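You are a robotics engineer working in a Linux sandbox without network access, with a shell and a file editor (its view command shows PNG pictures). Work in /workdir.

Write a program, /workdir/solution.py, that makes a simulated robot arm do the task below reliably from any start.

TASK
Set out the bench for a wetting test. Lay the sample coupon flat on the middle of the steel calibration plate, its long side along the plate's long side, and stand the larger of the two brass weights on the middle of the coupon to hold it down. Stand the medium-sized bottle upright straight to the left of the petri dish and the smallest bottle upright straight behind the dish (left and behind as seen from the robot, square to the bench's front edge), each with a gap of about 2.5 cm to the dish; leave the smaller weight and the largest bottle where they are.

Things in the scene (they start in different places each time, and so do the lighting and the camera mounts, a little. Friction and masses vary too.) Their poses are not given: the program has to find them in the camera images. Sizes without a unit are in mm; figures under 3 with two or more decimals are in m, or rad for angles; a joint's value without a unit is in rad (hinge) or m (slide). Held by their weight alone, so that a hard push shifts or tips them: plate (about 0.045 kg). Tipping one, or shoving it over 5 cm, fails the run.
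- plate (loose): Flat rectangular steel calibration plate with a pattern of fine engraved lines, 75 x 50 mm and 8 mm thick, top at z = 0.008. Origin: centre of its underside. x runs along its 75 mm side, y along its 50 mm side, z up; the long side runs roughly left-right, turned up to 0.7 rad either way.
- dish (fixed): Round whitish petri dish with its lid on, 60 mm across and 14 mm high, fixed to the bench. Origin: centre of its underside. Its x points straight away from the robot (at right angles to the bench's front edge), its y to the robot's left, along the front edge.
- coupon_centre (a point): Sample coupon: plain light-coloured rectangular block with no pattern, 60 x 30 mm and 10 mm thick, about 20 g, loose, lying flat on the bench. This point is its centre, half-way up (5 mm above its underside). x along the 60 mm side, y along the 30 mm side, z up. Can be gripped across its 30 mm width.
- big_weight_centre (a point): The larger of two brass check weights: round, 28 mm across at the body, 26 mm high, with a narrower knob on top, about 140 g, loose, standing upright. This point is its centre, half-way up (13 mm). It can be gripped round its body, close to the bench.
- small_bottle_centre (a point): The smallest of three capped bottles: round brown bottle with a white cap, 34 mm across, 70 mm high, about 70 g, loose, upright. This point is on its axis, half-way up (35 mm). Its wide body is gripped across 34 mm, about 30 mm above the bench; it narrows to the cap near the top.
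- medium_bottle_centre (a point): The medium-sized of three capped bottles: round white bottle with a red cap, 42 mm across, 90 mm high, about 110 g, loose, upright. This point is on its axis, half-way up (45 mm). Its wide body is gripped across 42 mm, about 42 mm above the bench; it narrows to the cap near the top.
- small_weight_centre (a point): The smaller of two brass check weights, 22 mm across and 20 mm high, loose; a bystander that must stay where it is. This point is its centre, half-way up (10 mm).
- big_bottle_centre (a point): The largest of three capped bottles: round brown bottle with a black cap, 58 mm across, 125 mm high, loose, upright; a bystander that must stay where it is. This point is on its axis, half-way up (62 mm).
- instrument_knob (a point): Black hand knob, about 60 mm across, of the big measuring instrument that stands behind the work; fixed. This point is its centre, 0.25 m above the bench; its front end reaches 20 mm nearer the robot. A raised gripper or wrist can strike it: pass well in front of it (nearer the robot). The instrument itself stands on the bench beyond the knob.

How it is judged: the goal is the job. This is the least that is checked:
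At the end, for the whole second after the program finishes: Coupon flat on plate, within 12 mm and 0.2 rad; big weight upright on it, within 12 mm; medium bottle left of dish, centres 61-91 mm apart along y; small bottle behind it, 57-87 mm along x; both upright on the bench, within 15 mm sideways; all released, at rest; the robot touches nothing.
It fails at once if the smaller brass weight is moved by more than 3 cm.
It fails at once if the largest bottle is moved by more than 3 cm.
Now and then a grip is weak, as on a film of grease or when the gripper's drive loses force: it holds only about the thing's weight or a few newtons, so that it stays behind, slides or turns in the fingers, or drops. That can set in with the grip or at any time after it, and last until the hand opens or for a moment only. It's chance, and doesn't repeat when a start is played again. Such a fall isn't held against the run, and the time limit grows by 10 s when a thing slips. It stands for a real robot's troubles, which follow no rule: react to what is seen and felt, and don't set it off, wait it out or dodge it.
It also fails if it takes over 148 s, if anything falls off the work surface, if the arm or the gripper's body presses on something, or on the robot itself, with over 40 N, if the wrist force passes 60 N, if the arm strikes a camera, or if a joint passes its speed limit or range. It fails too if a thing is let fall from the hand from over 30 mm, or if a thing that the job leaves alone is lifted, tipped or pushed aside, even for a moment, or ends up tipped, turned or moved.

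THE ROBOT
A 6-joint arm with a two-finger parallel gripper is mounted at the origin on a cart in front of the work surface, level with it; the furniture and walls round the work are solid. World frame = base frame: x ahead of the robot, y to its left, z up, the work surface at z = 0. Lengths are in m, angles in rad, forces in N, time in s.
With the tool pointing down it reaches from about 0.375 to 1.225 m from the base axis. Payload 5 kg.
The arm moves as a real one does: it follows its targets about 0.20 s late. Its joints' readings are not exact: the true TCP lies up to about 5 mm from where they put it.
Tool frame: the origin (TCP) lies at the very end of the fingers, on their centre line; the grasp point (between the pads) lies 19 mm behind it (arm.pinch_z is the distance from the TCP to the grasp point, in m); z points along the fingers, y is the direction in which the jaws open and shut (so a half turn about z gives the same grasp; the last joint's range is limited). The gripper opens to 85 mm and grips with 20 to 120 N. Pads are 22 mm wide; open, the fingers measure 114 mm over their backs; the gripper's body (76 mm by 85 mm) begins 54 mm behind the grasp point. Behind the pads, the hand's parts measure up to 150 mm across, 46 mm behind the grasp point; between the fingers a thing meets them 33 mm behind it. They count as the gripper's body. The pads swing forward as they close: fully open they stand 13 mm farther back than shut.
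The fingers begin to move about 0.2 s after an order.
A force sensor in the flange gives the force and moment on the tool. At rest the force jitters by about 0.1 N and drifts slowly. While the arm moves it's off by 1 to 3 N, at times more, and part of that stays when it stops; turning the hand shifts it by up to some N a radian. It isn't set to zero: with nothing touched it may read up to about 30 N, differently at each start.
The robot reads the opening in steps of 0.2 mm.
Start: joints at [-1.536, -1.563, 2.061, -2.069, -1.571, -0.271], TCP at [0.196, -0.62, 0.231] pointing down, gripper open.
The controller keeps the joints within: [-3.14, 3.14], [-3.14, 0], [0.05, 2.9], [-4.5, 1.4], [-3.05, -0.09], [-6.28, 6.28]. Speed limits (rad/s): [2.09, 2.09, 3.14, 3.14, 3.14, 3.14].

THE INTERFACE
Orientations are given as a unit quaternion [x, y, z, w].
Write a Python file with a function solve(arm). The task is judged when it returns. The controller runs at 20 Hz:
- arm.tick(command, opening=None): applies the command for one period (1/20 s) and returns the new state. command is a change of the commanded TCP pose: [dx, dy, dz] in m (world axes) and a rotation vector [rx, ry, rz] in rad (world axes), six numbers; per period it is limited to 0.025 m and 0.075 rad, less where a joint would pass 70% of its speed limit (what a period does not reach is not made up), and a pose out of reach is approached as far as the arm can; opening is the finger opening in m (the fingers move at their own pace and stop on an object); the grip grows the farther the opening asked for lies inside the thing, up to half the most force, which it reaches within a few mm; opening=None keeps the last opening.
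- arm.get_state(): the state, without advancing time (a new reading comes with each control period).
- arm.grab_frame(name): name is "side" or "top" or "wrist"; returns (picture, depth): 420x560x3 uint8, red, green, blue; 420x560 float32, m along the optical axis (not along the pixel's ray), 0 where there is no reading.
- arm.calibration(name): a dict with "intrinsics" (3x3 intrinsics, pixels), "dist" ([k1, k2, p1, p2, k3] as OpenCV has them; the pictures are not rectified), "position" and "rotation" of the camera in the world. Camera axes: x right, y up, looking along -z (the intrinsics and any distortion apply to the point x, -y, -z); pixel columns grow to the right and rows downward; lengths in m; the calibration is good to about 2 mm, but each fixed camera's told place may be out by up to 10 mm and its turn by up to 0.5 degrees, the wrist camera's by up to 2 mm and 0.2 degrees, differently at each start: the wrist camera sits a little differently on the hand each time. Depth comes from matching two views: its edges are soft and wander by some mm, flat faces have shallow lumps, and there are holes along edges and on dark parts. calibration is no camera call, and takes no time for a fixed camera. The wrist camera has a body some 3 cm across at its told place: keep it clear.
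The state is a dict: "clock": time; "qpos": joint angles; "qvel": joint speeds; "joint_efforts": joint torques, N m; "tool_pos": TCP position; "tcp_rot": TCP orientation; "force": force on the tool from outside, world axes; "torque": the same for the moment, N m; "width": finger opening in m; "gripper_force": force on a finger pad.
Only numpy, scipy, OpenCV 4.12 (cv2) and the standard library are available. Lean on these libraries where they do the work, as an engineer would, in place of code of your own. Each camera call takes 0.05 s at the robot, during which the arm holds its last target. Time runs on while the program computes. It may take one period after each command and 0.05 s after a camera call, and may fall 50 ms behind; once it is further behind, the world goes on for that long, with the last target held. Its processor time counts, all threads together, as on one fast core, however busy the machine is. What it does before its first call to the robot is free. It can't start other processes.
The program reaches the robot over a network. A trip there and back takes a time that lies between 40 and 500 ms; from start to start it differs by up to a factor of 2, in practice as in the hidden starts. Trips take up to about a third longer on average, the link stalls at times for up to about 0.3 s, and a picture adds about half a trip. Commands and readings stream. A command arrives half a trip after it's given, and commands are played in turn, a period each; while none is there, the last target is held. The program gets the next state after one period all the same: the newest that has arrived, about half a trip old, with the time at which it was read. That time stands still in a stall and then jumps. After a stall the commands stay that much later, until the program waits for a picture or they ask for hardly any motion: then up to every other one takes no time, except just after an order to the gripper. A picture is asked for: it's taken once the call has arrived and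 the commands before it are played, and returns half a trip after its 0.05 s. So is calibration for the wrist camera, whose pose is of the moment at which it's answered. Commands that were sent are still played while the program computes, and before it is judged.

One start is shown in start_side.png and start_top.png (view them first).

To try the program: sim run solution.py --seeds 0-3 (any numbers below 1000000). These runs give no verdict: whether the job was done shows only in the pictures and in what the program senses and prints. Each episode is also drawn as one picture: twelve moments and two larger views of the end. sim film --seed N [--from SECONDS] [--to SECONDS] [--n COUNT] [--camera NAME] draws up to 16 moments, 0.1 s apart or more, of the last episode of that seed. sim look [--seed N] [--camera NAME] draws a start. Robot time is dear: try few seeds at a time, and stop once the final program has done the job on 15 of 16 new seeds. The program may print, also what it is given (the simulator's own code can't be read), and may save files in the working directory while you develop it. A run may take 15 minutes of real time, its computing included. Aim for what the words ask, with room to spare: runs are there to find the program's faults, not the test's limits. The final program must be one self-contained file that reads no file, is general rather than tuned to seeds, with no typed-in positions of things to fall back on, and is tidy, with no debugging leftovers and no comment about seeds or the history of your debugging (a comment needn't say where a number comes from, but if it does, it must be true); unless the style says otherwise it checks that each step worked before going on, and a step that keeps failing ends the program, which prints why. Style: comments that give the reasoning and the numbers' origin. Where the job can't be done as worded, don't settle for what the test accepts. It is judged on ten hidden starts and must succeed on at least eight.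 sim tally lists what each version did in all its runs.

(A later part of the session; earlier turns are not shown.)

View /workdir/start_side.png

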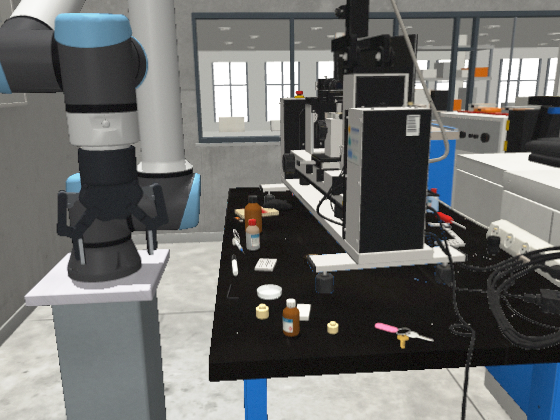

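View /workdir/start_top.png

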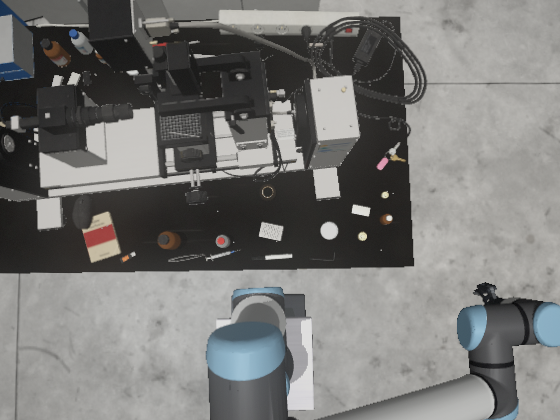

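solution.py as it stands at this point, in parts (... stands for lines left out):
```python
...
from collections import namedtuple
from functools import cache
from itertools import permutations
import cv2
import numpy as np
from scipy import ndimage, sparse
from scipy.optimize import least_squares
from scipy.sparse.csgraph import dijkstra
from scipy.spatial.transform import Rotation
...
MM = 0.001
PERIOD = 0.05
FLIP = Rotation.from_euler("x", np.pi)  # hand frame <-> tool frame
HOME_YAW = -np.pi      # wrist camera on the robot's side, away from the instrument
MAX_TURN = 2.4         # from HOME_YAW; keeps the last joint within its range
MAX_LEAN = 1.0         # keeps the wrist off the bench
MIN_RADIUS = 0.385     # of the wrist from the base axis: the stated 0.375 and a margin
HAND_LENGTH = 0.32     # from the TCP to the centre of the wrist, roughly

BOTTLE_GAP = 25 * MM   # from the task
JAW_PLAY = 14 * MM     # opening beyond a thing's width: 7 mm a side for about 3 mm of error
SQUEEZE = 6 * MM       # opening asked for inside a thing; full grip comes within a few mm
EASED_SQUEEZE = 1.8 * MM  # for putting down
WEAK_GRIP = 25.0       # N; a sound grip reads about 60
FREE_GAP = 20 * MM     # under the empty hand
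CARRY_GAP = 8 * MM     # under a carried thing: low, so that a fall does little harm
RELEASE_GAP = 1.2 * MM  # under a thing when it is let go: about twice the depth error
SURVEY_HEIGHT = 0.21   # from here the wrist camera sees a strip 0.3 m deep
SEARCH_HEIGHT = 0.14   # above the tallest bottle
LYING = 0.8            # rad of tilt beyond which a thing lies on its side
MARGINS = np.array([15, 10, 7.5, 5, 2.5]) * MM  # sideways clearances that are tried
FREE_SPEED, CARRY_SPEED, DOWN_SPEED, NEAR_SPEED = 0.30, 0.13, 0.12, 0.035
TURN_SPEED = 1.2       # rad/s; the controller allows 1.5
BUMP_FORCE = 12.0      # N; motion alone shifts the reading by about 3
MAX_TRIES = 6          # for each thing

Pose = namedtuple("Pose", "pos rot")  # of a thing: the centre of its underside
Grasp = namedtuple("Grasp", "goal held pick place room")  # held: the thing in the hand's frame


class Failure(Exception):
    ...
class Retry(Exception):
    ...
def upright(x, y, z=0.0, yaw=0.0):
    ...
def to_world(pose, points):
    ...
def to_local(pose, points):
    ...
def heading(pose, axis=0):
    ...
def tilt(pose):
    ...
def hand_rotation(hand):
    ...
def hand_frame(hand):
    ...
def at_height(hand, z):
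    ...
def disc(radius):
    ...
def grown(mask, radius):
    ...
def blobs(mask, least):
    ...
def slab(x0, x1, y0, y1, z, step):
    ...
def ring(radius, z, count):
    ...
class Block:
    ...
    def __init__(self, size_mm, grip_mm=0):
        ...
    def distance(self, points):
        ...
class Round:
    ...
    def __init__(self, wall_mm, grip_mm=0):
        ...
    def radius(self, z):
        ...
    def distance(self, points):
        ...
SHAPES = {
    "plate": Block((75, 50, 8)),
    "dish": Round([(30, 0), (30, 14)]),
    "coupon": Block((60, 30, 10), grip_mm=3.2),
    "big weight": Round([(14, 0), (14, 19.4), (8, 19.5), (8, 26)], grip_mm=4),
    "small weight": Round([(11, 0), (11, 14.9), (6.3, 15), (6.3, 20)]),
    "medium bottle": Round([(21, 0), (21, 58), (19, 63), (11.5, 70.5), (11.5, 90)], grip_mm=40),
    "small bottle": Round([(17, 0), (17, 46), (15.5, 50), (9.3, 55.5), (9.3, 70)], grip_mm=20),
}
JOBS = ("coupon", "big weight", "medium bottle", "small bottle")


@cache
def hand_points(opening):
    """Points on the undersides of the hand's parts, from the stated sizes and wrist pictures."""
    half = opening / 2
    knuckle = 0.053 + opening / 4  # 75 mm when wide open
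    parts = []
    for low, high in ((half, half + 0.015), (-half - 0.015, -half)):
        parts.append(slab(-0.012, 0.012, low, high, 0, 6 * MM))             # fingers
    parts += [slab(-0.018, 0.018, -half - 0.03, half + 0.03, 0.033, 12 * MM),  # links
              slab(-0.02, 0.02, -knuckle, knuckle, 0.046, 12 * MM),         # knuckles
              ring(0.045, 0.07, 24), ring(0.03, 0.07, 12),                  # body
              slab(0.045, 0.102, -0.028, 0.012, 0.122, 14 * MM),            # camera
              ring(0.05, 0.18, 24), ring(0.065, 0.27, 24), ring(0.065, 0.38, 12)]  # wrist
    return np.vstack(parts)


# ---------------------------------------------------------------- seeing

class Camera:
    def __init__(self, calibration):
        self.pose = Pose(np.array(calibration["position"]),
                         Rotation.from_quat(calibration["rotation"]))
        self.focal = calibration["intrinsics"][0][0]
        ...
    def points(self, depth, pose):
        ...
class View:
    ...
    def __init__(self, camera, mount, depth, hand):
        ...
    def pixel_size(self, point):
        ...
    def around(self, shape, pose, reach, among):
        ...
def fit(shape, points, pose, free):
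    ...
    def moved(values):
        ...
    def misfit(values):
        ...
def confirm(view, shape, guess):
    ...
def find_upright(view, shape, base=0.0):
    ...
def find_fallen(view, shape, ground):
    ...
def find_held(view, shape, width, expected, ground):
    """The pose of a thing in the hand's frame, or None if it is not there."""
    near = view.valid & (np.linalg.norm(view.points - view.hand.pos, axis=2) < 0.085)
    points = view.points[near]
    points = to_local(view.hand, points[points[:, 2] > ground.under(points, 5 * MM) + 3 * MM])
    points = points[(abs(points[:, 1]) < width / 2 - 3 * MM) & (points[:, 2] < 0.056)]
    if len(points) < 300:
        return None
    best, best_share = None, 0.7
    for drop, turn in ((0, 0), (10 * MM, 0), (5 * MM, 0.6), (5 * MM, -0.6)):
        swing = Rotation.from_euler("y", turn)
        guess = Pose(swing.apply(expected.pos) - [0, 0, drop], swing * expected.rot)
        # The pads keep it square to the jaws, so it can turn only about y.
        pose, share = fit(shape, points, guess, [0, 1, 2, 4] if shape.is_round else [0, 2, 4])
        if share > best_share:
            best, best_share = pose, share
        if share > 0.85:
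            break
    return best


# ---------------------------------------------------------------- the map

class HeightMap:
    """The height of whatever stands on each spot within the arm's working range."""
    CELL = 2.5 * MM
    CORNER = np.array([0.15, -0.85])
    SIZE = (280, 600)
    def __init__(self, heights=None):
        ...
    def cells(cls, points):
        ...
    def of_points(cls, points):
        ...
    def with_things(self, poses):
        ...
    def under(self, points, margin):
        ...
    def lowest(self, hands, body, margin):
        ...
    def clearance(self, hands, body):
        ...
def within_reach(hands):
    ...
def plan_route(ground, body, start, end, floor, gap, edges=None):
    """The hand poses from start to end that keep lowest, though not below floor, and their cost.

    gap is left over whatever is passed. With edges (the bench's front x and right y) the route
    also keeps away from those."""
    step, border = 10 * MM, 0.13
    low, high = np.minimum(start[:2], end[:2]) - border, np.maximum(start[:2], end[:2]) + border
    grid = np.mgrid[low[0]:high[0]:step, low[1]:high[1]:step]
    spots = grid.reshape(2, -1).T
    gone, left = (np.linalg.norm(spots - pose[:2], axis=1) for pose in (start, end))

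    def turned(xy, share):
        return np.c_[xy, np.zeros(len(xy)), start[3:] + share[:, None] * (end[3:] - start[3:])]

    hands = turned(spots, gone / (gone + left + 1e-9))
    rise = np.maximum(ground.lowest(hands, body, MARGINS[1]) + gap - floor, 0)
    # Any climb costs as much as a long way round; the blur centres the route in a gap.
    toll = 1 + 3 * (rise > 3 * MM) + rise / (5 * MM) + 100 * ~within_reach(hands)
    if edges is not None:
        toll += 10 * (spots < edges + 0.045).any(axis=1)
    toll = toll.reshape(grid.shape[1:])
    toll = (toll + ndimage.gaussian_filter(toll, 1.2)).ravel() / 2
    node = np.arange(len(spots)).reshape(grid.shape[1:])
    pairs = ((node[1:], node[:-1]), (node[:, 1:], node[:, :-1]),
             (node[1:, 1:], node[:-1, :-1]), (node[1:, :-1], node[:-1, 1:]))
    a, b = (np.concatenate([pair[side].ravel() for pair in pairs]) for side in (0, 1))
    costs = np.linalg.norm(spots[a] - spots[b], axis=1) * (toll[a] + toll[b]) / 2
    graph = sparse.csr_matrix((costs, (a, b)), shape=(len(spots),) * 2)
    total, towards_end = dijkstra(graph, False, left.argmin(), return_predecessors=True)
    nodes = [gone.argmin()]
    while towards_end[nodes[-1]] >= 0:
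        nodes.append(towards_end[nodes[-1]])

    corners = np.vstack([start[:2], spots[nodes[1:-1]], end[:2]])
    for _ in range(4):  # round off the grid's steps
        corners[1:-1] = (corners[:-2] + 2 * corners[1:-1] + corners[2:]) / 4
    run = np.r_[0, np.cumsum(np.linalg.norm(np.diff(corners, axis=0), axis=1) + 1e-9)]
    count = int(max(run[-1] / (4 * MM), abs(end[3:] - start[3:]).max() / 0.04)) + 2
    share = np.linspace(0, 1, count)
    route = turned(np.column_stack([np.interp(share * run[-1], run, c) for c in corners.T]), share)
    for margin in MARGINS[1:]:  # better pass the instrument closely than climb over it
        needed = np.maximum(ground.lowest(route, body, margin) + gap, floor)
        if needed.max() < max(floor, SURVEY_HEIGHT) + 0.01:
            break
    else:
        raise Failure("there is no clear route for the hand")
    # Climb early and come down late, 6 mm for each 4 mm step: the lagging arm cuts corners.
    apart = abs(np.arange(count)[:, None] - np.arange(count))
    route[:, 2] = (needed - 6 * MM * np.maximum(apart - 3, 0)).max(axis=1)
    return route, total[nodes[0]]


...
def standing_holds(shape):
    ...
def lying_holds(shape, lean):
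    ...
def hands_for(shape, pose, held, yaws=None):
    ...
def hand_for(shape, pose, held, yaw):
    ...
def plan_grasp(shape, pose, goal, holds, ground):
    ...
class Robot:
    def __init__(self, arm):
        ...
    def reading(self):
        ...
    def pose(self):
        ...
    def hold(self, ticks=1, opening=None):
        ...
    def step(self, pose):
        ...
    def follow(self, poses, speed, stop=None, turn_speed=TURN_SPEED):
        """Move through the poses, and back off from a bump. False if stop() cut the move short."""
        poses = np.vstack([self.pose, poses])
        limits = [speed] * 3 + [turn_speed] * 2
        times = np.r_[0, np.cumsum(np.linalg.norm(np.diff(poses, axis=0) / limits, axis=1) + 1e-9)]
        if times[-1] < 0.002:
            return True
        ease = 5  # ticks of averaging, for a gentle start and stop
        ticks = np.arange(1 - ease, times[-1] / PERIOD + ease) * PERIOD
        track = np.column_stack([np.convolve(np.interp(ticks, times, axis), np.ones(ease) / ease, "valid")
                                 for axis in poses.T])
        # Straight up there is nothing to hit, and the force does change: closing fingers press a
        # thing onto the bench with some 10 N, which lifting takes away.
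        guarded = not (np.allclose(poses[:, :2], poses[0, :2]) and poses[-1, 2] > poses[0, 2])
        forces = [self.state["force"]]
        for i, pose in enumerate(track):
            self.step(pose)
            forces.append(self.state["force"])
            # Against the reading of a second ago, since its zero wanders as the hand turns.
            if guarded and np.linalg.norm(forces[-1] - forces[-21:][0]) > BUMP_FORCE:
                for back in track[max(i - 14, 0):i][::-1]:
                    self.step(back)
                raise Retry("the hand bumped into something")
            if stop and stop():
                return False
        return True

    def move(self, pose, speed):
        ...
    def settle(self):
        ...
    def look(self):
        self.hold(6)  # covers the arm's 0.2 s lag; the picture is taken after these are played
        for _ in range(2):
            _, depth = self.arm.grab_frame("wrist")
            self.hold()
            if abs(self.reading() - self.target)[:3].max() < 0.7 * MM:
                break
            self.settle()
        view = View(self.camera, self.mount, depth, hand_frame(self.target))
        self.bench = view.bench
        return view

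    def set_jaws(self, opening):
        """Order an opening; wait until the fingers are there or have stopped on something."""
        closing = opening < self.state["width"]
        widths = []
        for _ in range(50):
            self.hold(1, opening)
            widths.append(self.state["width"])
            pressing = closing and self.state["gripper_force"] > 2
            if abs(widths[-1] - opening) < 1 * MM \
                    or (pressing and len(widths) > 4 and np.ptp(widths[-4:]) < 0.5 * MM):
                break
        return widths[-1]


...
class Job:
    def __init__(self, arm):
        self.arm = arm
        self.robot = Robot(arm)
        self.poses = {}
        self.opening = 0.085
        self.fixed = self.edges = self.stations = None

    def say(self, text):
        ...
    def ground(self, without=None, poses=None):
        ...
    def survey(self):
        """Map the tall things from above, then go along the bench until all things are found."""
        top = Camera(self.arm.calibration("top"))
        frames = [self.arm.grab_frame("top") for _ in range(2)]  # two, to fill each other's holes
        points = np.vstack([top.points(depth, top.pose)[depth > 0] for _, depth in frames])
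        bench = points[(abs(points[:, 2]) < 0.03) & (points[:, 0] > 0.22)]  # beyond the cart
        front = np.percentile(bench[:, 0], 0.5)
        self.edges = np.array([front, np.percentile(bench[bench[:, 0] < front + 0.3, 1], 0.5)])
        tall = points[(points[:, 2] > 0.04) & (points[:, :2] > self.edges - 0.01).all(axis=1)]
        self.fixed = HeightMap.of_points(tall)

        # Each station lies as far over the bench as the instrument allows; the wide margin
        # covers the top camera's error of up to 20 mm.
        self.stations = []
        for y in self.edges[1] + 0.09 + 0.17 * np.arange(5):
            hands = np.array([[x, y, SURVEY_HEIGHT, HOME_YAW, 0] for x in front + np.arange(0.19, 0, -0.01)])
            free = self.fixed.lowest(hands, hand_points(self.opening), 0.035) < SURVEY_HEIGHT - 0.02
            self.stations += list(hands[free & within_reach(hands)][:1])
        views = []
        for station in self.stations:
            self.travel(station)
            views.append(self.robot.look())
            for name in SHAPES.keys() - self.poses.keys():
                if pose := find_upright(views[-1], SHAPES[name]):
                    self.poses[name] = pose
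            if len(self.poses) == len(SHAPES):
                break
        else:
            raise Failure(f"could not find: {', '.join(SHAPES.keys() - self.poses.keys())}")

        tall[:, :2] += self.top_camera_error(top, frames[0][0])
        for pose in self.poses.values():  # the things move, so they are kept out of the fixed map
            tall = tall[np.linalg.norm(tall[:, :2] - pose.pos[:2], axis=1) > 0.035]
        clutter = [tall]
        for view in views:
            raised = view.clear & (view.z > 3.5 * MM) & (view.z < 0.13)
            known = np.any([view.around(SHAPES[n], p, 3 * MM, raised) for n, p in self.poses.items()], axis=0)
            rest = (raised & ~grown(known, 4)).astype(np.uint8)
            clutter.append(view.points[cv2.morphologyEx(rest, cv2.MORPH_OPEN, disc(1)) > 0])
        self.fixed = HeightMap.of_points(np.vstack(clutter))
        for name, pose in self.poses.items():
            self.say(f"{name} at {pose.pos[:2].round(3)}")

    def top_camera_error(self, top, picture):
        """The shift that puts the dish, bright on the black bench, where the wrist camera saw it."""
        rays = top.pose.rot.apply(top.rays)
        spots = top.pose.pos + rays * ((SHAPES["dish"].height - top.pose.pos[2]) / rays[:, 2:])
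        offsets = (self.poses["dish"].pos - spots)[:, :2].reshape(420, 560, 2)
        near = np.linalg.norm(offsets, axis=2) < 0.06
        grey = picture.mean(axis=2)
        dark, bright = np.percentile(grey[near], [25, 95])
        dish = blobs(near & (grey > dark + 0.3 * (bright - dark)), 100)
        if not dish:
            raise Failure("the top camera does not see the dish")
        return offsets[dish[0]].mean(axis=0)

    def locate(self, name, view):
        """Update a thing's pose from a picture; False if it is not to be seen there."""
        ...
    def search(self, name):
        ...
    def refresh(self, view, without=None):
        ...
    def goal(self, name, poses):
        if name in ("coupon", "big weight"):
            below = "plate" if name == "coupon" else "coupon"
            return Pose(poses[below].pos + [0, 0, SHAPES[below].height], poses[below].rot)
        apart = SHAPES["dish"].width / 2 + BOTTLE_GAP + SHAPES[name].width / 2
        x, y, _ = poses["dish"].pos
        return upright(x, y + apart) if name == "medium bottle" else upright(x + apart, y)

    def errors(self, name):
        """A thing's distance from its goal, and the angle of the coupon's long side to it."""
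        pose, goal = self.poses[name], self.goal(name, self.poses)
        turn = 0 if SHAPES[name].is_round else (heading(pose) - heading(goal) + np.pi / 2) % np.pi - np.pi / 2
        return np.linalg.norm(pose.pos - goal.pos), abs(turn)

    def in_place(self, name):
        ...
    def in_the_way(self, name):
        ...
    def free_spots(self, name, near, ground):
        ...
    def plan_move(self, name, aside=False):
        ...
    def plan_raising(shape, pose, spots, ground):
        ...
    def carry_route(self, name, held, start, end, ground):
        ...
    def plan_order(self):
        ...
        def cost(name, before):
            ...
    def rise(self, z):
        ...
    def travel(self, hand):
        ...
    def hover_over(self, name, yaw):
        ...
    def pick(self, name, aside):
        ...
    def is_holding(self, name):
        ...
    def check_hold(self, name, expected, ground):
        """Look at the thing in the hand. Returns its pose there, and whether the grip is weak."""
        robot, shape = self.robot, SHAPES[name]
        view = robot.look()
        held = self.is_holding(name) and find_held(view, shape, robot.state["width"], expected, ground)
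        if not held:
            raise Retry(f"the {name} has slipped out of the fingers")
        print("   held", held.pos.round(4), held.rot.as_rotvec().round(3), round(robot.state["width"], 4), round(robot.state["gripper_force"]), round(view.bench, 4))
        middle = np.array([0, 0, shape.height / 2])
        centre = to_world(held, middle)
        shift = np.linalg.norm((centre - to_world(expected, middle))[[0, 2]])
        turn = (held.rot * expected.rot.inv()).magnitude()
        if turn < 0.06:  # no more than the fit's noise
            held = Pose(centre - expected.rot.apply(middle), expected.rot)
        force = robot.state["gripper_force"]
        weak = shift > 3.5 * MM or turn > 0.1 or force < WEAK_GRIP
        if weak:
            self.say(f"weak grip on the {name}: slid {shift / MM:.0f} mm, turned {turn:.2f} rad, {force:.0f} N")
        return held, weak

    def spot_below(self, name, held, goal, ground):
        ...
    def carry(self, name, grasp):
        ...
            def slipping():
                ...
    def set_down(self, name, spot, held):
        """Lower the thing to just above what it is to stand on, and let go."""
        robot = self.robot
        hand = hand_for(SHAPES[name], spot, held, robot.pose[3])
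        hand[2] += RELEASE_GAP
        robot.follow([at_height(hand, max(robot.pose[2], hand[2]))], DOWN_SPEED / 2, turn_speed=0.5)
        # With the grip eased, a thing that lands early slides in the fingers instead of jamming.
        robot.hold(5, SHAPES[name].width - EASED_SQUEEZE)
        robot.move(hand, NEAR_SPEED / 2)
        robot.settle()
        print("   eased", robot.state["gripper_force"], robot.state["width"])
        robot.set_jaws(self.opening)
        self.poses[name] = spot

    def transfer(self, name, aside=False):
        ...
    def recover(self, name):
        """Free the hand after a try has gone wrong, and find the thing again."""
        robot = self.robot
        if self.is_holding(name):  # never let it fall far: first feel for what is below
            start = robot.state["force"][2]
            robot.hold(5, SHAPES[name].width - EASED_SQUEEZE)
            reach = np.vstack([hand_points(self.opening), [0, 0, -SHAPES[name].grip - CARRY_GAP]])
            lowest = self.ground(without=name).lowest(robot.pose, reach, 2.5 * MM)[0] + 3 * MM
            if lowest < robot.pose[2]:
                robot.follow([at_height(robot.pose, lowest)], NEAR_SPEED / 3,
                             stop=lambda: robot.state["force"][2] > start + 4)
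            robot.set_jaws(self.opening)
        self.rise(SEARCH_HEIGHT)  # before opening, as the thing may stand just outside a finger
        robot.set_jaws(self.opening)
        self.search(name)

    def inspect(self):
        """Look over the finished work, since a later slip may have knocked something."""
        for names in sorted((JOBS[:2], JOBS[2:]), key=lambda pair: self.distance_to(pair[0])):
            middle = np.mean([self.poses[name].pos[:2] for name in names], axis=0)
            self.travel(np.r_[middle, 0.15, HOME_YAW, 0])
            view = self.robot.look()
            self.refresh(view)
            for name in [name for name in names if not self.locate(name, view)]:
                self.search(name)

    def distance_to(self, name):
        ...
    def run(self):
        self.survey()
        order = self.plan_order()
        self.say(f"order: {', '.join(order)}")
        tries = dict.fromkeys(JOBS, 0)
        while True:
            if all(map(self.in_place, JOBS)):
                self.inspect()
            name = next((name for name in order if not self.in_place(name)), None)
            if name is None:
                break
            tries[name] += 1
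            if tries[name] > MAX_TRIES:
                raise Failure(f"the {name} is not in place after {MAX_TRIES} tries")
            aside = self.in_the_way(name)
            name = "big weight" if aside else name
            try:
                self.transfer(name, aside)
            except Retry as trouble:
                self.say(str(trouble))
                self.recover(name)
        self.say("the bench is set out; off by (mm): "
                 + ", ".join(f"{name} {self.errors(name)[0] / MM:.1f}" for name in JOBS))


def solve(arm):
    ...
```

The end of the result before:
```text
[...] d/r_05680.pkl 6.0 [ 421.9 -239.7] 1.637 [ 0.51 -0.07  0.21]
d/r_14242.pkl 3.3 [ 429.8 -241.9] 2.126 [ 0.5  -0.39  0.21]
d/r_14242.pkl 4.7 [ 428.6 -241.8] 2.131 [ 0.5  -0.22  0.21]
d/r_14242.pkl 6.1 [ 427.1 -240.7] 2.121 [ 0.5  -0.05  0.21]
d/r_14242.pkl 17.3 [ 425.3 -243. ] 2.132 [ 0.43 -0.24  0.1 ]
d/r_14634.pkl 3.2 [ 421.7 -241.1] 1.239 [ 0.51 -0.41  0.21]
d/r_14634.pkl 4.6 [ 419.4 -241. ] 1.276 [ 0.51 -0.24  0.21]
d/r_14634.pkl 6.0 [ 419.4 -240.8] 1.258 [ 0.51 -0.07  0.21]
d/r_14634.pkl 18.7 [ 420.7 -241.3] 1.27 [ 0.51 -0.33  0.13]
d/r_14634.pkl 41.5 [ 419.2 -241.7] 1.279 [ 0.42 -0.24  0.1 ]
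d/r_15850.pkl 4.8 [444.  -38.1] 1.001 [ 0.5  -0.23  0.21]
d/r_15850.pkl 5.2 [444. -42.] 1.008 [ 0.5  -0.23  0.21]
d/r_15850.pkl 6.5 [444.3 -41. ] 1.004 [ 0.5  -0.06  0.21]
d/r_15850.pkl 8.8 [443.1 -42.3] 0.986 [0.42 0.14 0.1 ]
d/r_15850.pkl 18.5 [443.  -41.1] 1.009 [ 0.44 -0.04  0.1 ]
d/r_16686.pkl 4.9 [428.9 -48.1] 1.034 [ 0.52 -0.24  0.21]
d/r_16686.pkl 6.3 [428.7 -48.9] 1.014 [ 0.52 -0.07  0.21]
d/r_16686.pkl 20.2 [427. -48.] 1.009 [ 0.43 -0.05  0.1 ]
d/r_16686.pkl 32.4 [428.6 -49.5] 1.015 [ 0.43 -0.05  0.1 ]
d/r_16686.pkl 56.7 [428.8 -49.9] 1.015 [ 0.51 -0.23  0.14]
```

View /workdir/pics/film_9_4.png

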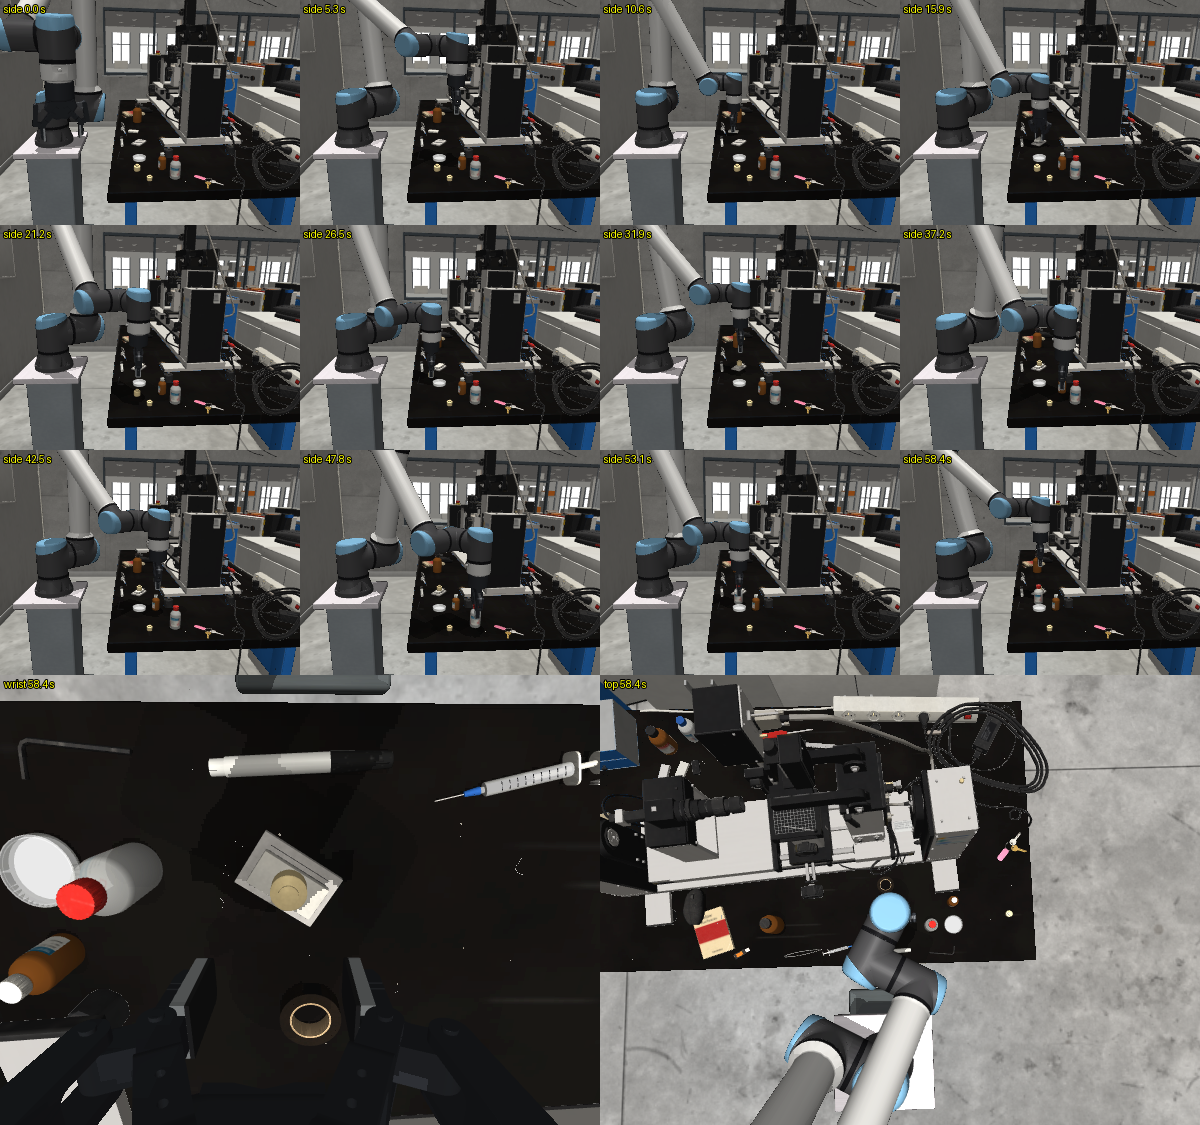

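```bash
cd /workdir; python3 - <<'E'
s=open('solution.py').read()
def rep(a,b,n=1):
    global s
    assert s.count(a)==n,(a,s.count(a)); s=s.replace(a,b)
a=s.index("    parts = []\n    for low"); b=s.index("# ---------------------------------------------------------------- seeing")
s=s[:a]+'''    return np.vstack([
        slab(-0.012, 0.012, half, half + 0.015, 0, 6 * MM),                # fingers
        slab(-0.012, 0.012, -half - 0.015, -half, 0, 6 * MM),
        slab(-0.012, 0.012, -half - 0.03, half + 0.03, 0.036, 12 * MM),    # links
        slab(-0.014, 0.014, -knuckle, knuckle, 0.048, 14 * MM),
        slab(-0.02, 0.02, -knuckle, knuckle, 0.062, 14 * MM),              # knuckles
        ring(0.043, 0.072, 24), ring(0.03, 0.072, 12),                     # body
        slab(0.045, 0.102, -0.028, 0.012, 0.122, 14 * MM),                 # camera
        ring(0.05, 0.18, 24), ring(0.065, 0.27, 24), ring(0.065, 0.38, 12)])  # wrist


'''+s[b:]

# look: only after arrival
a=s.index("        self.hold(6)  # covers"); b=s.index("        view = View(self.camera")
s=s[:a]+'''        self.settle()
        _, depth = self.arm.grab_frame("wrist")
        self.hold()  # for a reading that is no older than the picture
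'''+s[b:]

# held fit
a=s.index("    if len(points) < 300:\n        return None\n    best, best_share = None, 0.7\n"); b=s.index("# ---------------------------------------------------------------- the map")
s=s[:a]+'''    if len(points) < 300:
        return None
    best, best_share = None, 0.5  # the rest is soft edges and the rims of things below
    for drop, turn in ((0, 0), (10 * MM, 0), (5 * MM, 0.6), (5 * MM, -0.6)):
        swing = Rotation.from_euler("y", turn)
        guess = Pose(swing.apply(expected.pos) - [0, 0, drop], swing * expected.rot)
        # The pads keep it square to the jaws, so it can turn only about y.
        pose, share = fit(shape, points, guess, [0, 1, 2, 4] if shape.is_round else [0, 2, 4])
        if share > best_share:
            best, best_share = pose, share + 0.05  # a later guess has to be clearly better
        if share > 0.85:
            break
    print("   share", round(best_share - .05, 2), len(points))
    return best


'''+s[b:]

# map
a=s.index("        tall[:, :2] += self.top"); b=s.index("    def top_camera_error")
s=s[:a]+'''        tall[:, :2] += self.top_camera_error(top, frames[0][0])
        self.fixed = self.map_surroundings(views, tall)
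        for name in sorted(("plate", "dish"), key=self.distance_to):  # the goals hang on these two
            self.travel(self.hover_over(name, HOME_YAW))
            if not self.locate(name, self.robot.look()):
                raise Failure(f"a closer look does not confirm the {name}")
        self.say("found " + ", ".join(f"{name} {self.poses[name].pos[:2].round(3)}" for name in SHAPES))

    def map_surroundings(self, views, tall):
        """The height map of all but the known things, from wrist views and top camera points."""
        things = HeightMap().with_things(self.poses)
        clutter = []
        for view in views:
            raised = view.clear & (view.z > 3.5 * MM) & (view.z < SEARCH_HEIGHT)
            known = raised & (things.under(view.points, 5 * MM) > 0)
            rest = (raised & ~grown(known, 3)).astype(np.uint8)
            clutter.append(view.points[cv2.morphologyEx(rest, cv2.MORPH_OPEN, disc(1)) > 0])
        clutter = np.vstack(clutter)
        # The top camera's points are coarser: they count only where they add something.
        adds = tall[:, 2] > HeightMap.of_points(clutter).under(tall, 10 * MM) + 15 * MM
        return HeightMap.of_points(np.vstack([clutter, tall[adds & (things.under(tall, 15 * MM) == 0)]]))

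'''+s[b:]

# route margins
a=s.index("    for margin in MARGINS[1:]:  # better"); b=s.index("    # Climb early")
s=s[:a]+'''    # Near its ends, where the arm is slow and true, a closer pass is better than a climb.
    at_end = np.minimum(share, 1 - share) * run[-1] < 25 * MM
    for margin, end_margin in ((10 * MM, 5 * MM), (5 * MM, 2.5 * MM)):
        needed = np.where(at_end, ground.lowest(route, body, end_margin), ground.lowest(route, body, margin))
        needed = np.maximum(needed + gap, floor)
        if needed.max() < max(floor, SURVEY_HEIGHT) + 0.01:  # never over the instrument
            break
    else:
        raise Failure("there is no clear route for the hand")
'''+s[b:]
rep("MARGINS[1]) + gap - floor","10 * MM) + gap - floor")

# gap
rep('''        apart = SHAPES["dish"].width / 2 + BOTTLE_GAP + SHAPES[name].width / 2
''','''        apart = SHAPES["dish"].width / 2 + self.gaps[name] + SHAPES[name].width / 2
''')
rep('''        self.opening = 0.085
''','''        self.opening = 0.085
        self.gaps = {}
''')
rep('''    def errors(self, name):''','''    def choose_gaps(self):
        """The gap asked for, or a little less if a bottle would all but touch the instrument."""
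        for name in BOTTLES:
            for self.gaps[name] in BOTTLE_GAP - np.arange(4) * MM:
                outline = to_world(self.goal(name, self.poses), SHAPES[name].outline)
                if self.fixed.under(outline, 7.5 * MM).max() == 0:
                    break

    def errors(self, name):''')
rep('''        self.survey()
''','''        self.survey()
        self.choose_gaps()
        print(self.gaps)
''')
rep('''JOBS = ("coupon", "big weight", "medium bottle", "small bottle")''','''STACK = ("coupon", "big weight")
BOTTLES = ("medium bottle", "small bottle")
JOBS = STACK + BOTTLES''')
rep("(JOBS[:2], JOBS[2:])","(STACK, BOTTLES)")
rep('''if name in ("coupon", "big weight"):''','''if name in STACK:''')

# set-down
rep("EASED_SQUEEZE = 1.8 * MM  # for putting down\n","GRIP_STIFFNESS = 30 / MM  # N per m of squeeze, measured\nEASED_GRIP = 14.0      # N, for putting down: still ten times the heaviest thing's weight\n")
rep('''    def set_jaws(self, opening):''','''    def ease_grip(self):
        """With the grip eased, a thing that lands early slides in the fingers instead of jamming."""
        self.hold(6, self.state["width"] + (self.state["gripper_force"] - EASED_GRIP) / GRIP_STIFFNESS)

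    def lower(self, pose, speed):
        """Go down to a pose, but no farther than to a touch."""
        start = self.state["force"][2]
        if not self.follow([pose], speed, stop=lambda: self.state["force"][2] > start + TOUCH_FORCE):
            self.move(at_height(self.pose, self.reading()[2] - self.bench + 1 * MM), NEAR_SPEED)
        self.settle()

    def set_jaws(self, opening):''')
rep("BUMP_FORCE = ","TOUCH_FORCE = 4.0      # N\nBUMP_FORCE = ")
rep("NEAR_SPEED = 0.30, 0.13, 0.12, 0.035","NEAR_SPEED, TOUCH_SPEED = 0.30, 0.12, 0.12, 0.035, 0.01")
rep('''        # With the grip eased, a thing that lands early slides in the fingers instead of jamming.
        robot.hold(5, SHAPES[name].width - EASED_SQUEEZE)
        robot.move(hand, NEAR_SPEED / 2)
        robot.settle()
''','''        robot.ease_grip()
        robot.lower(hand, TOUCH_SPEED)
''')
rep('''            start = robot.state["force"][2]
            robot.hold(5, SHAPES[name].width - EASED_SQUEEZE)
''','''            robot.ease_grip()
''')
rep('''                robot.follow([at_height(robot.pose, lowest)], NEAR_SPEED / 3,
                             stop=lambda: robot.state["force"][2] > start + 4)
''','''                robot.lower(at_height(robot.pose, lowest), TOUCH_SPEED)
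''')
rep('''        view = robot.look()
        held = self.is_holding''','''        view = robot.look()
        if robot.state["gripper_force"] < WEAK_GRIP:  # it may have only just begun to slide
            view = robot.look()
        held = self.is_holding''')
rep('''        for i, pose in enumerate(track):
            self.step(pose)
            forces.append(self.state["force"])
''','''        for i, pose in enumerate(track):
            self.step(pose)
            if stop and stop():
                return False
            forces.append(self.state["force"])
''')
rep('''            if stop and stop():
                return False
        return True''','''        return True''')
open('solution.py','w').write(s)
E
cat solution.py harness.txt > dev.py; sim run dev.py --seeds 6-11
```

```text
seed 6: ran (66.28 s, 0.52 s of it while the program computed)
  peaks (forces smoothed over 0.04 s; joint_speed as a share of its limit): {'wrist_N': 12.16, 'joint_speed': 0.44}
  printed:
    d/r_18149.pkl
       9.6 s  found plate [ 0.434 -0.048], dish [ 0.444 -0.232], coupon [ 0.403 -0.328], big weight [0.41  0.118], small weight [ 0.507 -0.345], medium bottle [ 0.465 -0.437], small bottle [ 0.572 -0.415]
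    {'medium bottle': np.float64(0.025), 'small bottle': np.float64(0.022000000000000002)}
       9.6 s  order: coupon, big weight, medium bottle, small bottle
       share 0.99 5977
       held [-0.0002  0.     -0.0031] [ 0.    -0.002  0.   ] 0.0277 59 0.0018
      15.8 s  carry coupon: room 0.015 yaw [-1.47  0.  ] [-1.76 -0.  ] z 0.011 0.022
       share 0.99 5984
       held [-0.0003  0.     -0.0031] [ 0.    -0.003  0.   ] 0.0277 59 0.0013
       eased 19.833926260471344 0.029184
      22.9 s  coupon put down 1.5 mm and 0.02 rad from its place
       share 0.99 3063
       held [ 0.0007  0.0002 -0.0039] [ 0.    -0.024  0.   ] 0.0254 59 0.0016
      28.6 s  carry big weight: room 0.015 yaw [-3.14 -0.  ] [-3.14 -0.  ] z 0.012 0.030
       share 0.98 3091
       held [ 0.0008  0.0003 -0.0039] [ 0.   -0.03  0.  ] 0.0254 59 0.0012
       eased 15.030249876435846 0.026904
      35.0 s  big weight put down 1.8 mm and 0.00 rad from its place
       share 1.0 11640
       held [ 0.0002  0.0002 -0.0397] [0.    0.004 0.   ] 0.0391 60 0.0019
      40.8 s  carry medium bottle: room 0.015 yaw [-3.14 -0.  ] [-3.14 -0.  ] z 0.048 0.062
       share 1.0 11550
       held [ 0.0002  0.0003 -0.0397] [0.    0.004 0.   ] 0.0391 60 0.0013
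       eased 17.25205472437665 0.040736
      48.2 s  medium bottle put down 0.9 mm and 0.00 rad from its place
       share 0.99 7744
       held [ 0.0006  0.0001 -0.023 ] [ 0.    -0.002  0.   ] 0.0318 59 0.0023
      53.5 s  carry small bottle: room 0.0025 yaw [-3.14 -0.  ] [-3.14 -0.  ] z 0.031 0.111
       share 1.0 7737
       held [ 0.0005  0.0001 -0.0229] [ 0. -0.  0.] 0.0318 59 0.0012
       eased 8.900061096501304 0.033288000000000005
      62.2 s  small bottle put down 1.2 mm and 0.00 rad from its place
      64.9 s  the bench is set out; off by (mm): coupon 1.3, big weight 1.8, medium bottle 0.5, small bottle 0.8
seed 7: ran (66.42 s, 0.59 s of it while the program computed)
  peaks (forces smoothed over 0.04 s; joint_speed as a share of its limit): {'wrist_N': 11.37, 'joint_speed': 0.39}
  printed:
    d/r_12123.pkl
       9.9 s  found plate [ 0.428 -0.223], dish [ 0.436 -0.028], coupon [ 0.507 -0.336], big weight [ 0.465 -0.43 ], small weight [ 0.559 -0.424], medium bottle [ 0.417 -0.336], small bottle [0.418 0.122]
    {'medium bottle': np.float64(0.025), 'small bottle': np.float64(0.025)}
       9.9 s  order: small bottle, medium bottle, coupon, big weight
       share 0.99 8046
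       held [ 0.0006  0.0012 -0.021 ] [0.    0.002 0.   ] 0.0319 59 0.0017
      16.6 s  carry small bottle: room 0.015 yaw [-3.14 -0.  ] [-3.14 -0.  ] z 0.029 0.029
       share 1.0 8020
       held [ 0.0008  0.0012 -0.021 ] [ 0.    -0.001  0.   ] 0.0319 59 0.0017
       eased 3.183394396469339 0.033440000000000004
      22.4 s  small bottle put down 0.5 mm and 0.00 rad from its place
       share 1.0 11283
       held [ 0.0002  0.0009 -0.041 ] [0.    0.003 0.   ] 0.0388 60 0.002
      28.2 s  carry medium bottle: room 0.015 yaw [-3.14 -0.  ] [-3.14 -0.  ] z 0.049 0.063
       share 1.0 11184
       held [ 0.0001  0.0009 -0.041 ] [0.    0.003 0.   ] 0.0388 60 0.0015
       eased 17.466647231485695 0.040432
      36.3 s  medium bottle put down 1.0 mm and 0.00 rad from its place
       share 1.0 5836
       held [ 0.0011  0.     -0.004 ] [ 0.    -0.001  0.   ] 0.0275 59 0.0021
      42.5 s  carry coupon: room 0.01 yaw [-3.89  0.  ] [-5.09  0.  ] z 0.012 0.020
       share 0.99 5842
       held [ 0.0011  0.     -0.004 ] [0.    0.002 0.   ] 0.0275 59 0.0016
       eased 21.963228285312653 0.029032000000000002
      49.0 s  coupon put down 1.9 mm and 0.02 rad from its place
       share 0.99 2992
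       held [ 0.0009  0.0012 -0.0048] [ 0.    -0.023  0.   ] 0.0252 59 0.0022
      55.3 s  carry big weight: room 0.015 yaw [-3.14 -0.  ] [-3.14 -0.  ] z 0.013 0.031
       share 0.99 2974
       held [ 0.0011  0.0009 -0.0049] [ 0.    -0.031  0.   ] 0.0252 59 0.0016
       eased 18.431488864571293 0.026752
      62.0 s  big weight put down 2.7 mm and 0.00 rad from its place
      65.0 s  the bench is set out; off by (mm): coupon 2.3, big weight 2.8, medium bottle 0.8, small bottle 0.4
seed 8: stopped at 94.93 s: the program stopped with an error, or used up its computing time (94.93 s, 0.72 s of it while the program computed)
  peaks (forces smoothed over 0.04 s; joint_speed as a share of its limit): {'wrist_N': 13.81, 'joint_speed': 0.42}
  printed:
    Traceback (most recent call last):
      File "/workdir/dev.py", line 1074, in solve
        def solve(arm): _solve(Rec(arm))
                        ~~~~~~^^^^^^^^^^
      File "/workdir/dev.py", line 1058, in solve
        job.run()
        ~~~~~~~^^
      File "/workdir/dev.py", line 1037, in run
        self.inspect()
        ~~~~~~~~~~~~^^
      File "/workdir/dev.py", line 1020, in inspect
        view = self.robot.look()
      File "/workdir/dev.py", line 625, in look
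        self.hold()  # for a reading that is no older than the picture
        ~~~~~~~~~^^
      File "/workdir/dev.py", line 571, in hold
        self.state = self.arm.tick(np.zeros(6), opening)
                     ~~~~~~~~~~~~~^^^^^^^^^^^^^^^^^^^^^^
      File "/workdir/dev.py", line 1071, in tick
        r=s.a.tick(c,o); s.w('tick',r,c,o); return r
                         ~~~^^^^^^^^^^^^^^
      File "/workdir/dev.py", line 1068, in w
        def w(s,*x): s.f.write(pickle.dumps(x))
                     ~~~~~~~~~^^^^^^^^^^^^^^^^^
    OSError: [Errno 27] File too large
    d/r_08335.pkl
      10.0 s  found plate [ 0.43  -0.024], dish [ 0.441 -0.243], coupon [ 0.413 -0.335], big weight [0.419 0.122], small weight [ 0.457 -0.432], medium bottle [ 0.552 -0.417], small bottle [ 0.508 -0.342]
    {'medium bottle': np.float64(0.025), 'small bottle': np.float64(0.023)}
      10.0 s  order: small bottle, coupon, big weight, medium bottle
       share 0.99 8186
       held [ 0.0005  0.0014 -0.0204] [0.    0.002 0.   ] 0.0319 59 0.0014
      15.4 s  carry small bottle: room 0.0025 yaw [-3.14 -0.  ] [-3.14 -0.  ] z 0.028 0.028
       share 1.0 8197
       held [ 0.0006  0.0014 -0.0204] [0.    0.001 0.   ] 0.0319 59 0.0011
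       eased 6.452098388399463 0.033440000000000004
      20.6 s  small bottle put down 1.4 mm and 0.00 rad from its place
       share 0.99 6039
       held [ 0.001   0.     -0.0035] [ 0.    -0.003  0.   ] 0.0278 59 0.0012
      26.9 s  carry coupon: room 0.015 yaw [-4.1  0. ] [-4.37  0.  ] z 0.011 0.025
       share 0.99 6034
       held [ 0.0009  0.     -0.0034] [ 0. -0.  0.] 0.0278 59 0.0007
       eased 16.641032695770264 0.029336
      34.2 s  coupon put down 1.9 mm and 0.03 rad from its place
       share 0.99 3066
       held [ 0.0006  0.0012 -0.0043] [ 0.    -0.023  0.   ] 0.0251 59 0.001
      39.9 s  carry big weight: room 0.015 yaw [-3.14 -0.  ] [-3.14 -0.  ] z 0.012 0.030
       share 0.99 3027
       held [ 0.0006  0.0013 -0.0043] [ 0.    -0.024  0.   ] 0.0251 59 0.0007
       eased 16.93011233524885 0.026600000000000002
      45.8 s  big weight put down 1.7 mm and 0.00 rad from its place
       share 0.99 11577
       held [ 0.0004  0.0013 -0.0402] [0.    0.001 0.   ] 0.0394 60 0.0015
      51.9 s  carry medium bottle: room 0.015 yaw [-3.14 -0.  ] [-3.14 -0.  ] z 0.048 0.062
       share 1.0 11561
       held [ 0.0005  0.0013 -0.0401] [ 0.    -0.001  0.   ] 0.0394 60 0.0008
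       eased 8.59420324507738 0.040888
      59.5 s  medium bottle put down 0.3 mm and 0.00 rad from its place
       share 0.99 3079
       held [ 0.0007  0.001  -0.0041] [ 0.    -0.023  0.   ] 0.0251 59 0.0009
      66.9 s  carry big weight: room 0.005 yaw [-2.88 -0.  ] [-2.88 -0.  ] z 0.024 0.030
       share 1.0 2797
       held [ 0.0003  0.001  -0.008 ] [ 0.    -0.021  0.   ] 0.0248 60 0.0009
      67.3 s  weak grip on the big weight: slid 4 mm, turned 0.02 rad, 60 N
      67.3 s  carry big weight: room 0.005 yaw [-2.88 -0.  ] [-2.88 -0.  ] z 0.028 0.034
       share 0.98 2822
       held [ 0.0002  0.001  -0.008 ] [ 0.    -0.017  0.   ] 0.0248 60 0.0005
       eased 18.170787167273375 0.026448000000000003
      72.6 s  big weight put down 60.6 mm and 0.00 rad from its place
       share 0.99 6023
       held [ 0.      0.     -0.0034] [ 0. -0.  0.] 0.0278 59 0.0009
      78.4 s  carry coupon: room 0.0025 yaw [-4.39  0.  ] [-4.37  0.  ] z 0.019 0.019
       share 0.99 6008
       held [-0.0001  0.     -0.0034] [ 0.    -0.002  0.   ] 0.0278 59 0.0007
       eased 16.550181806087494 0.029336
      82.9 s  coupon put down 2.1 mm and 0.01 rad from its place
       share 0.99 3039
       held [ 0.0005  0.0012 -0.0042] [ 0.    -0.026  0.   ] 0.0251 59 0.0009
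      88.7 s  carry big weight: room 0.0025 yaw [-2.88 -0.  ] [-2.88 -0.  ] z 0.020 0.030
       share 0.98 3026
       held [ 0.0005  0.0012 -0.0042] [ 0.    -0.025  0.   ] 0.0251 59 0.0007
       eased 15.911767954285096 0.026600000000000002
      93.7 s  big weight put down 2.8 mm and 0.00 rad from its place
seed 9: ran (61.62 s, 0.76 s of it while the program computed)
  peaks (forces smoothed over 0.04 s; joint_speed as a share of its limit): {'wrist_N': 13.46, 'joint_speed': 0.39}
  printed:
    d/r_14217.pkl
       9.5 s  found plate [ 0.437 -0.221], dish [ 0.441 -0.05 ], coupon [ 0.566 -0.412], big weight [ 0.522 -0.325], small weight [ 0.414 -0.341], medium bottle [0.417 0.128], small bottle [ 0.474 -0.422]
    {'medium bottle': np.float64(0.025), 'small bottle': np.float64(0.025)}
       9.5 s  order: small bottle, coupon, big weight, medium bottle
       share 1.0 7984
       held [ 0.0002 -0.0003 -0.0209] [ 0.    -0.004  0.   ] 0.0316 59 0.0021
      15.0 s  carry small bottle: room 0.015 yaw [-3.14 -0.  ] [-3.14 -0.  ] z 0.029 0.029
       share 0.99 7938
       held [ 0.0002 -0.0003 -0.0209] [ 0.    -0.003  0.   ] 0.0316 59 0.0016
       eased 9.964009815012105 0.033136
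      22.5 s  small bottle put down 1.0 mm and 0.00 rad from its place
       share 0.99 5853
       held [ 0.0004  0.     -0.0038] [0. 0. 0.] 0.0277 59 0.0023
      28.6 s  carry coupon: room 0.015 yaw [-4.64  0.  ] [-4.37  0.  ] z 0.012 0.034
       share 0.99 5857
       held [ 0.0003  0.     -0.0038] [ 0.    -0.001  0.   ] 0.0277 59 0.0014
       eased 18.989318311214447 0.029184
      35.5 s  coupon put down 0.0 mm and 0.05 rad from its place
       share 0.99 2972
       held [ 0.0004 -0.0003 -0.0047] [ 0.    -0.025  0.   ] 0.0249 59 0.0022
      41.4 s  carry big weight: room 0.015 yaw [-2.62 -0.  ] [-2.62 -0.  ] z 0.013 0.031
       share 0.99 2991
       held [ 0.0004 -0.0003 -0.0047] [ 0.    -0.024  0.   ] 0.0249 59 0.0015
       eased 21.024523798841983 0.026448000000000003
      46.8 s  big weight put down 0.9 mm and 0.00 rad from its place
       share 1.0 11253
       held [ 0.0003 -0.0005 -0.0408] [ 0.    -0.002  0.   ] 0.0389 60 0.0016
      52.4 s  carry medium bottle: room 0.015 yaw [-3.14 -0.  ] [-3.14 -0.  ] z 0.049 0.049
       share 1.0 11151
       held [ 0.0003 -0.0005 -0.0408] [ 0.    -0.002  0.   ] 0.0389 60 0.0014
       eased 16.431105980300345 0.040584
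      57.5 s  medium bottle put down 1.3 mm and 0.00 rad from its place
      60.2 s  the bench is set out; off by (mm): coupon 0.6, big weight 1.4, medium bottle 1.2, small bottle 0.6
seed 10: stopped at 94.66 s: the program stopped with an error, or used up its computing time (94.66 s, 0.69 s of it while the program computed)
  peaks (forces smoothed over 0.04 s; joint_speed as a share of its limit): {'wrist_N': 15.17, 'joint_speed': 0.39}
  printed:
    Traceback (most recent call last):
      File "/workdir/dev.py", line 1074, in solve
        def solve(arm): _solve(Rec(arm))
                        ~~~~~~^^^^^^^^^^
      File "/workdir/dev.py", line 1058, in solve
        job.run()
        ~~~~~~~^^
      File "/workdir/dev.py", line 1047, in run
        self.transfer(name, aside)
        ~~~~~~~~~~~~~^^^^^^^^^^^^^
      File "/workdir/dev.py", line 994, in transfer
        view = self.robot.look()
      File "/workdir/dev.py", line 625, in look
        self.hold()  # for a reading that is no older than the picture
        ~~~~~~~~~^^
      File "/workdir/dev.py", line 571, in hold
        self.state = self.arm.tick(np.zeros(6), opening)
                     ~~~~~~~~~~~~~^^^^^^^^^^^^^^^^^^^^^^
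      File "/workdir/dev.py", line 1071, in tick
        r=s.a.tick(c,o); s.w('tick',r,c,o); return r
                         ~~~^^^^^^^^^^^^^^
      File "/workdir/dev.py", line 1068, in w
        def w(s,*x): s.f.write(pickle.dumps(x))
                     ~~~~~~~~~^^^^^^^^^^^^^^^^^
    OSError: [Errno 27] File too large
    d/r_28744.pkl
      10.2 s  found plate [ 0.445 -0.055], dish [ 0.433 -0.254], coupon [0.432 0.134], big weight [ 0.524 -0.344], small weight [ 0.461 -0.435], medium bottle [ 0.566 -0.417], small bottle [ 0.417 -0.347]
    {'medium bottle': np.float64(0.025), 'small bottle': np.float64(0.025)}
      10.2 s  order: coupon, big weight, medium bottle, small bottle
      17.1 s  the coupon has slipped out of the fingers
       share 0.99 6072
       held [ 0.0012  0.     -0.0035] [ 0.    -0.001  0.   ] 0.028 59 0.0
      23.4 s  carry coupon: room 0.015 yaw [-2.91 -0.  ] [-2.05 -0.  ] z 0.012 0.020
       share 1.0 5818
       held [ 0.0006  0.     -0.0057] [0.    0.049 0.   ] 0.0275 60 -0.0001
      24.3 s  carry coupon: room 0.015 yaw [-2.91 -0.  ] [-2.05 -0.  ] z 0.014 0.022
       share 0.99 5844
       held [ 0.0006  0.     -0.0057] [0.    0.053 0.   ] 0.0275 60 -0.0001
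       eased 20.91346800327301 0.029184
      30.7 s  coupon put down 3.1 mm and 0.02 rad from its place
       share 0.99 3034
       held [ 0.0005  0.0016 -0.0046] [ 0.    -0.022  0.   ] 0.0252 59 0.0006
      36.9 s  carry big weight: room 0.015 yaw [-3.4  0. ] [-3.4  0. ] z 0.013 0.031
       share 0.98 2991
       held [ 0.0004  0.0015 -0.0046] [ 0.    -0.019  0.   ] 0.0252 59 -0.0001
       eased 14.246719441689493 0.026752
      44.3 s  big weight put down 4.1 mm and 0.00 rad from its place
       share 1.0 11373
       held [ 0.0005  0.0017 -0.0407] [0.    0.001 0.   ] 0.0391 60 0.0008
      50.4 s  carry medium bottle: room 0.015 yaw [-3.14 -0.  ] [-3.14 -0.  ] z 0.049 0.063
       share 1.0 11369
       held [ 0.0004  0.0017 -0.0407] [0.    0.002 0.   ] 0.0391 60 -0.0
       eased 17.713403357192874 0.040736
      57.5 s  medium bottle put down 0.7 mm and 0.00 rad from its place
       share 1.0 8126
       held [ 0.0003  0.0018 -0.0208] [ 0.    -0.002  0.   ] 0.0321 59 0.0003
      63.0 s  carry small bottle: room 0.01 yaw [-3.14 -0.  ] [-3.14 -0.  ] z 0.029 0.029
       share 0.99 8098
       held [ 0.0002  0.0017 -0.0208] [ 0.    -0.001  0.   ] 0.0321 59 0.0002
       eased 3.4922477166401222 0.033592000000000004
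      68.7 s  small bottle put down 0.6 mm and 0.00 rad from its place
       share 0.99 3006
       held [ 0.0006  0.0018 -0.0045] [ 0.    -0.025  0.   ] 0.0252 59 0.0001
      76.6 s  carry big weight: room 0.01 yaw [-3.67  0.  ] [-3.67  0.  ] z 0.021 0.031
       share 0.99 3027
       held [ 0.0005  0.0019 -0.0044] [ 0.    -0.016  0.   ] 0.0252 59 -0.0004
       eased 16.092855370952748 0.026752
      82.1 s  big weight put down 72.4 mm and 0.00 rad from its place
       share 0.99 6418
       held [ 0.0158  0.     -0.0038] [0.    0.001 0.   ] 0.0278 59 -0.0
      90.2 s  carry coupon: room 0.01 yaw [-5.21  0.  ] [-5.2  0. ] z 0.020 0.020
       share 0.99 6449
       held [ 0.0158  0.     -0.0038] [0.    0.001 0.   ] 0.0278 59 -0.0002
       eased 17.860100269317627 0.029336
seed 11: ran (64.59 s, 0.6 s of it while the program computed)
  peaks (forces smoothed over 0.04 s; joint_speed as a share of its limit): {'wrist_N': 11.76, 'joint_speed': 0.39}
  printed:
    d/r_17788.pkl
       9.6 s  found plate [ 0.426 -0.042], dish [ 0.425 -0.22 ], coupon [ 0.412 -0.328], big weight [ 0.51  -0.336], small weight [ 0.468 -0.433], medium bottle [0.424 0.126], small bottle [ 0.555 -0.431]
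    {'medium bottle': np.float64(0.025), 'small bottle': np.float64(0.025)}
       9.6 s  order: coupon, big weight, small bottle, medium bottle
       share 0.99 6031
       held [ 0.0002  0.     -0.0035] [ 0. -0.  0.] 0.028 59 0.0003
      15.2 s  carry coupon: room 0.015 yaw [-2.67 -0.  ] [-2.23 -0.  ] z 0.011 0.025
       share 0.99 6004
       held [ 0.0004  0.     -0.0034] [0. 0. 0.] 0.028 59 -0.0003
       eased 13.624535948038101 0.029488
      22.7 s  coupon put down 2.9 mm and 0.00 rad from its place
       share 0.99 3015
       held [ 0.001   0.0001 -0.0044] [ 0.   -0.02  0.  ] 0.0254 59 0.0004
      28.5 s  carry big weight: room 0.015 yaw [-3.14 -0.  ] [-3.14 -0.  ] z 0.012 0.030
       share 0.99 3034
       held [ 0.001  -0.     -0.0043] [ 0.    -0.023  0.   ] 0.0254 59 -0.0003
       eased 16.072662075803237 0.026904
      35.8 s  big weight put down 2.9 mm and 0.00 rad from its place
       share 0.99 8128
       held [ 0.001   0.0001 -0.0205] [ 0.    -0.005  0.   ] 0.0318 59 0.0007
      41.7 s  carry small bottle: room 0.015 yaw [-3.14 -0.  ] [-3.14 -0.  ] z 0.029 0.029
       share 1.0 8066
       held [ 0.0009 -0.     -0.0205] [ 0.    -0.003  0.   ] 0.0318 59 0.0
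       eased 9.272114035411505 0.033288000000000005
      48.0 s  small bottle put down 1.2 mm and 0.00 rad from its place
       share 1.0 11372
       held [ 0.0001 -0.0001 -0.0402] [0.    0.004 0.   ] 0.0388 60 -0.0001
      53.6 s  carry medium bottle: room 0.015 yaw [-3.14 -0.  ] [-3.14 -0.  ] z 0.048 0.048
       share 1.0 11317
       held [ 0.0001 -0.0002 -0.0402] [0.    0.003 0.   ] 0.0388 60 -0.0003
       eased 11.886813507881016 0.04028
      60.6 s  medium bottle put down 0.2 mm and 0.00 rad from its place
      63.2 s  the bench is set out; off by (mm): coupon 3.0, big weight 3.5, medium bottle 0.8, small bottle 1.6
seed 6 drawn, picture: /workdir/pics/film_15_6.png
seed 7 drawn, picture: /workdir/pics/film_15_7.png
seed 8 drawn, picture: /workdir/pics/film_15_8.png
seed 9 drawn, picture: /workdir/pics/film_15_9.png
seed 10 drawn, picture: /workdir/pics/film_15_10.png
seed 11 drawn, picture: /workdir/pics/film_15_11.png
6 run
```

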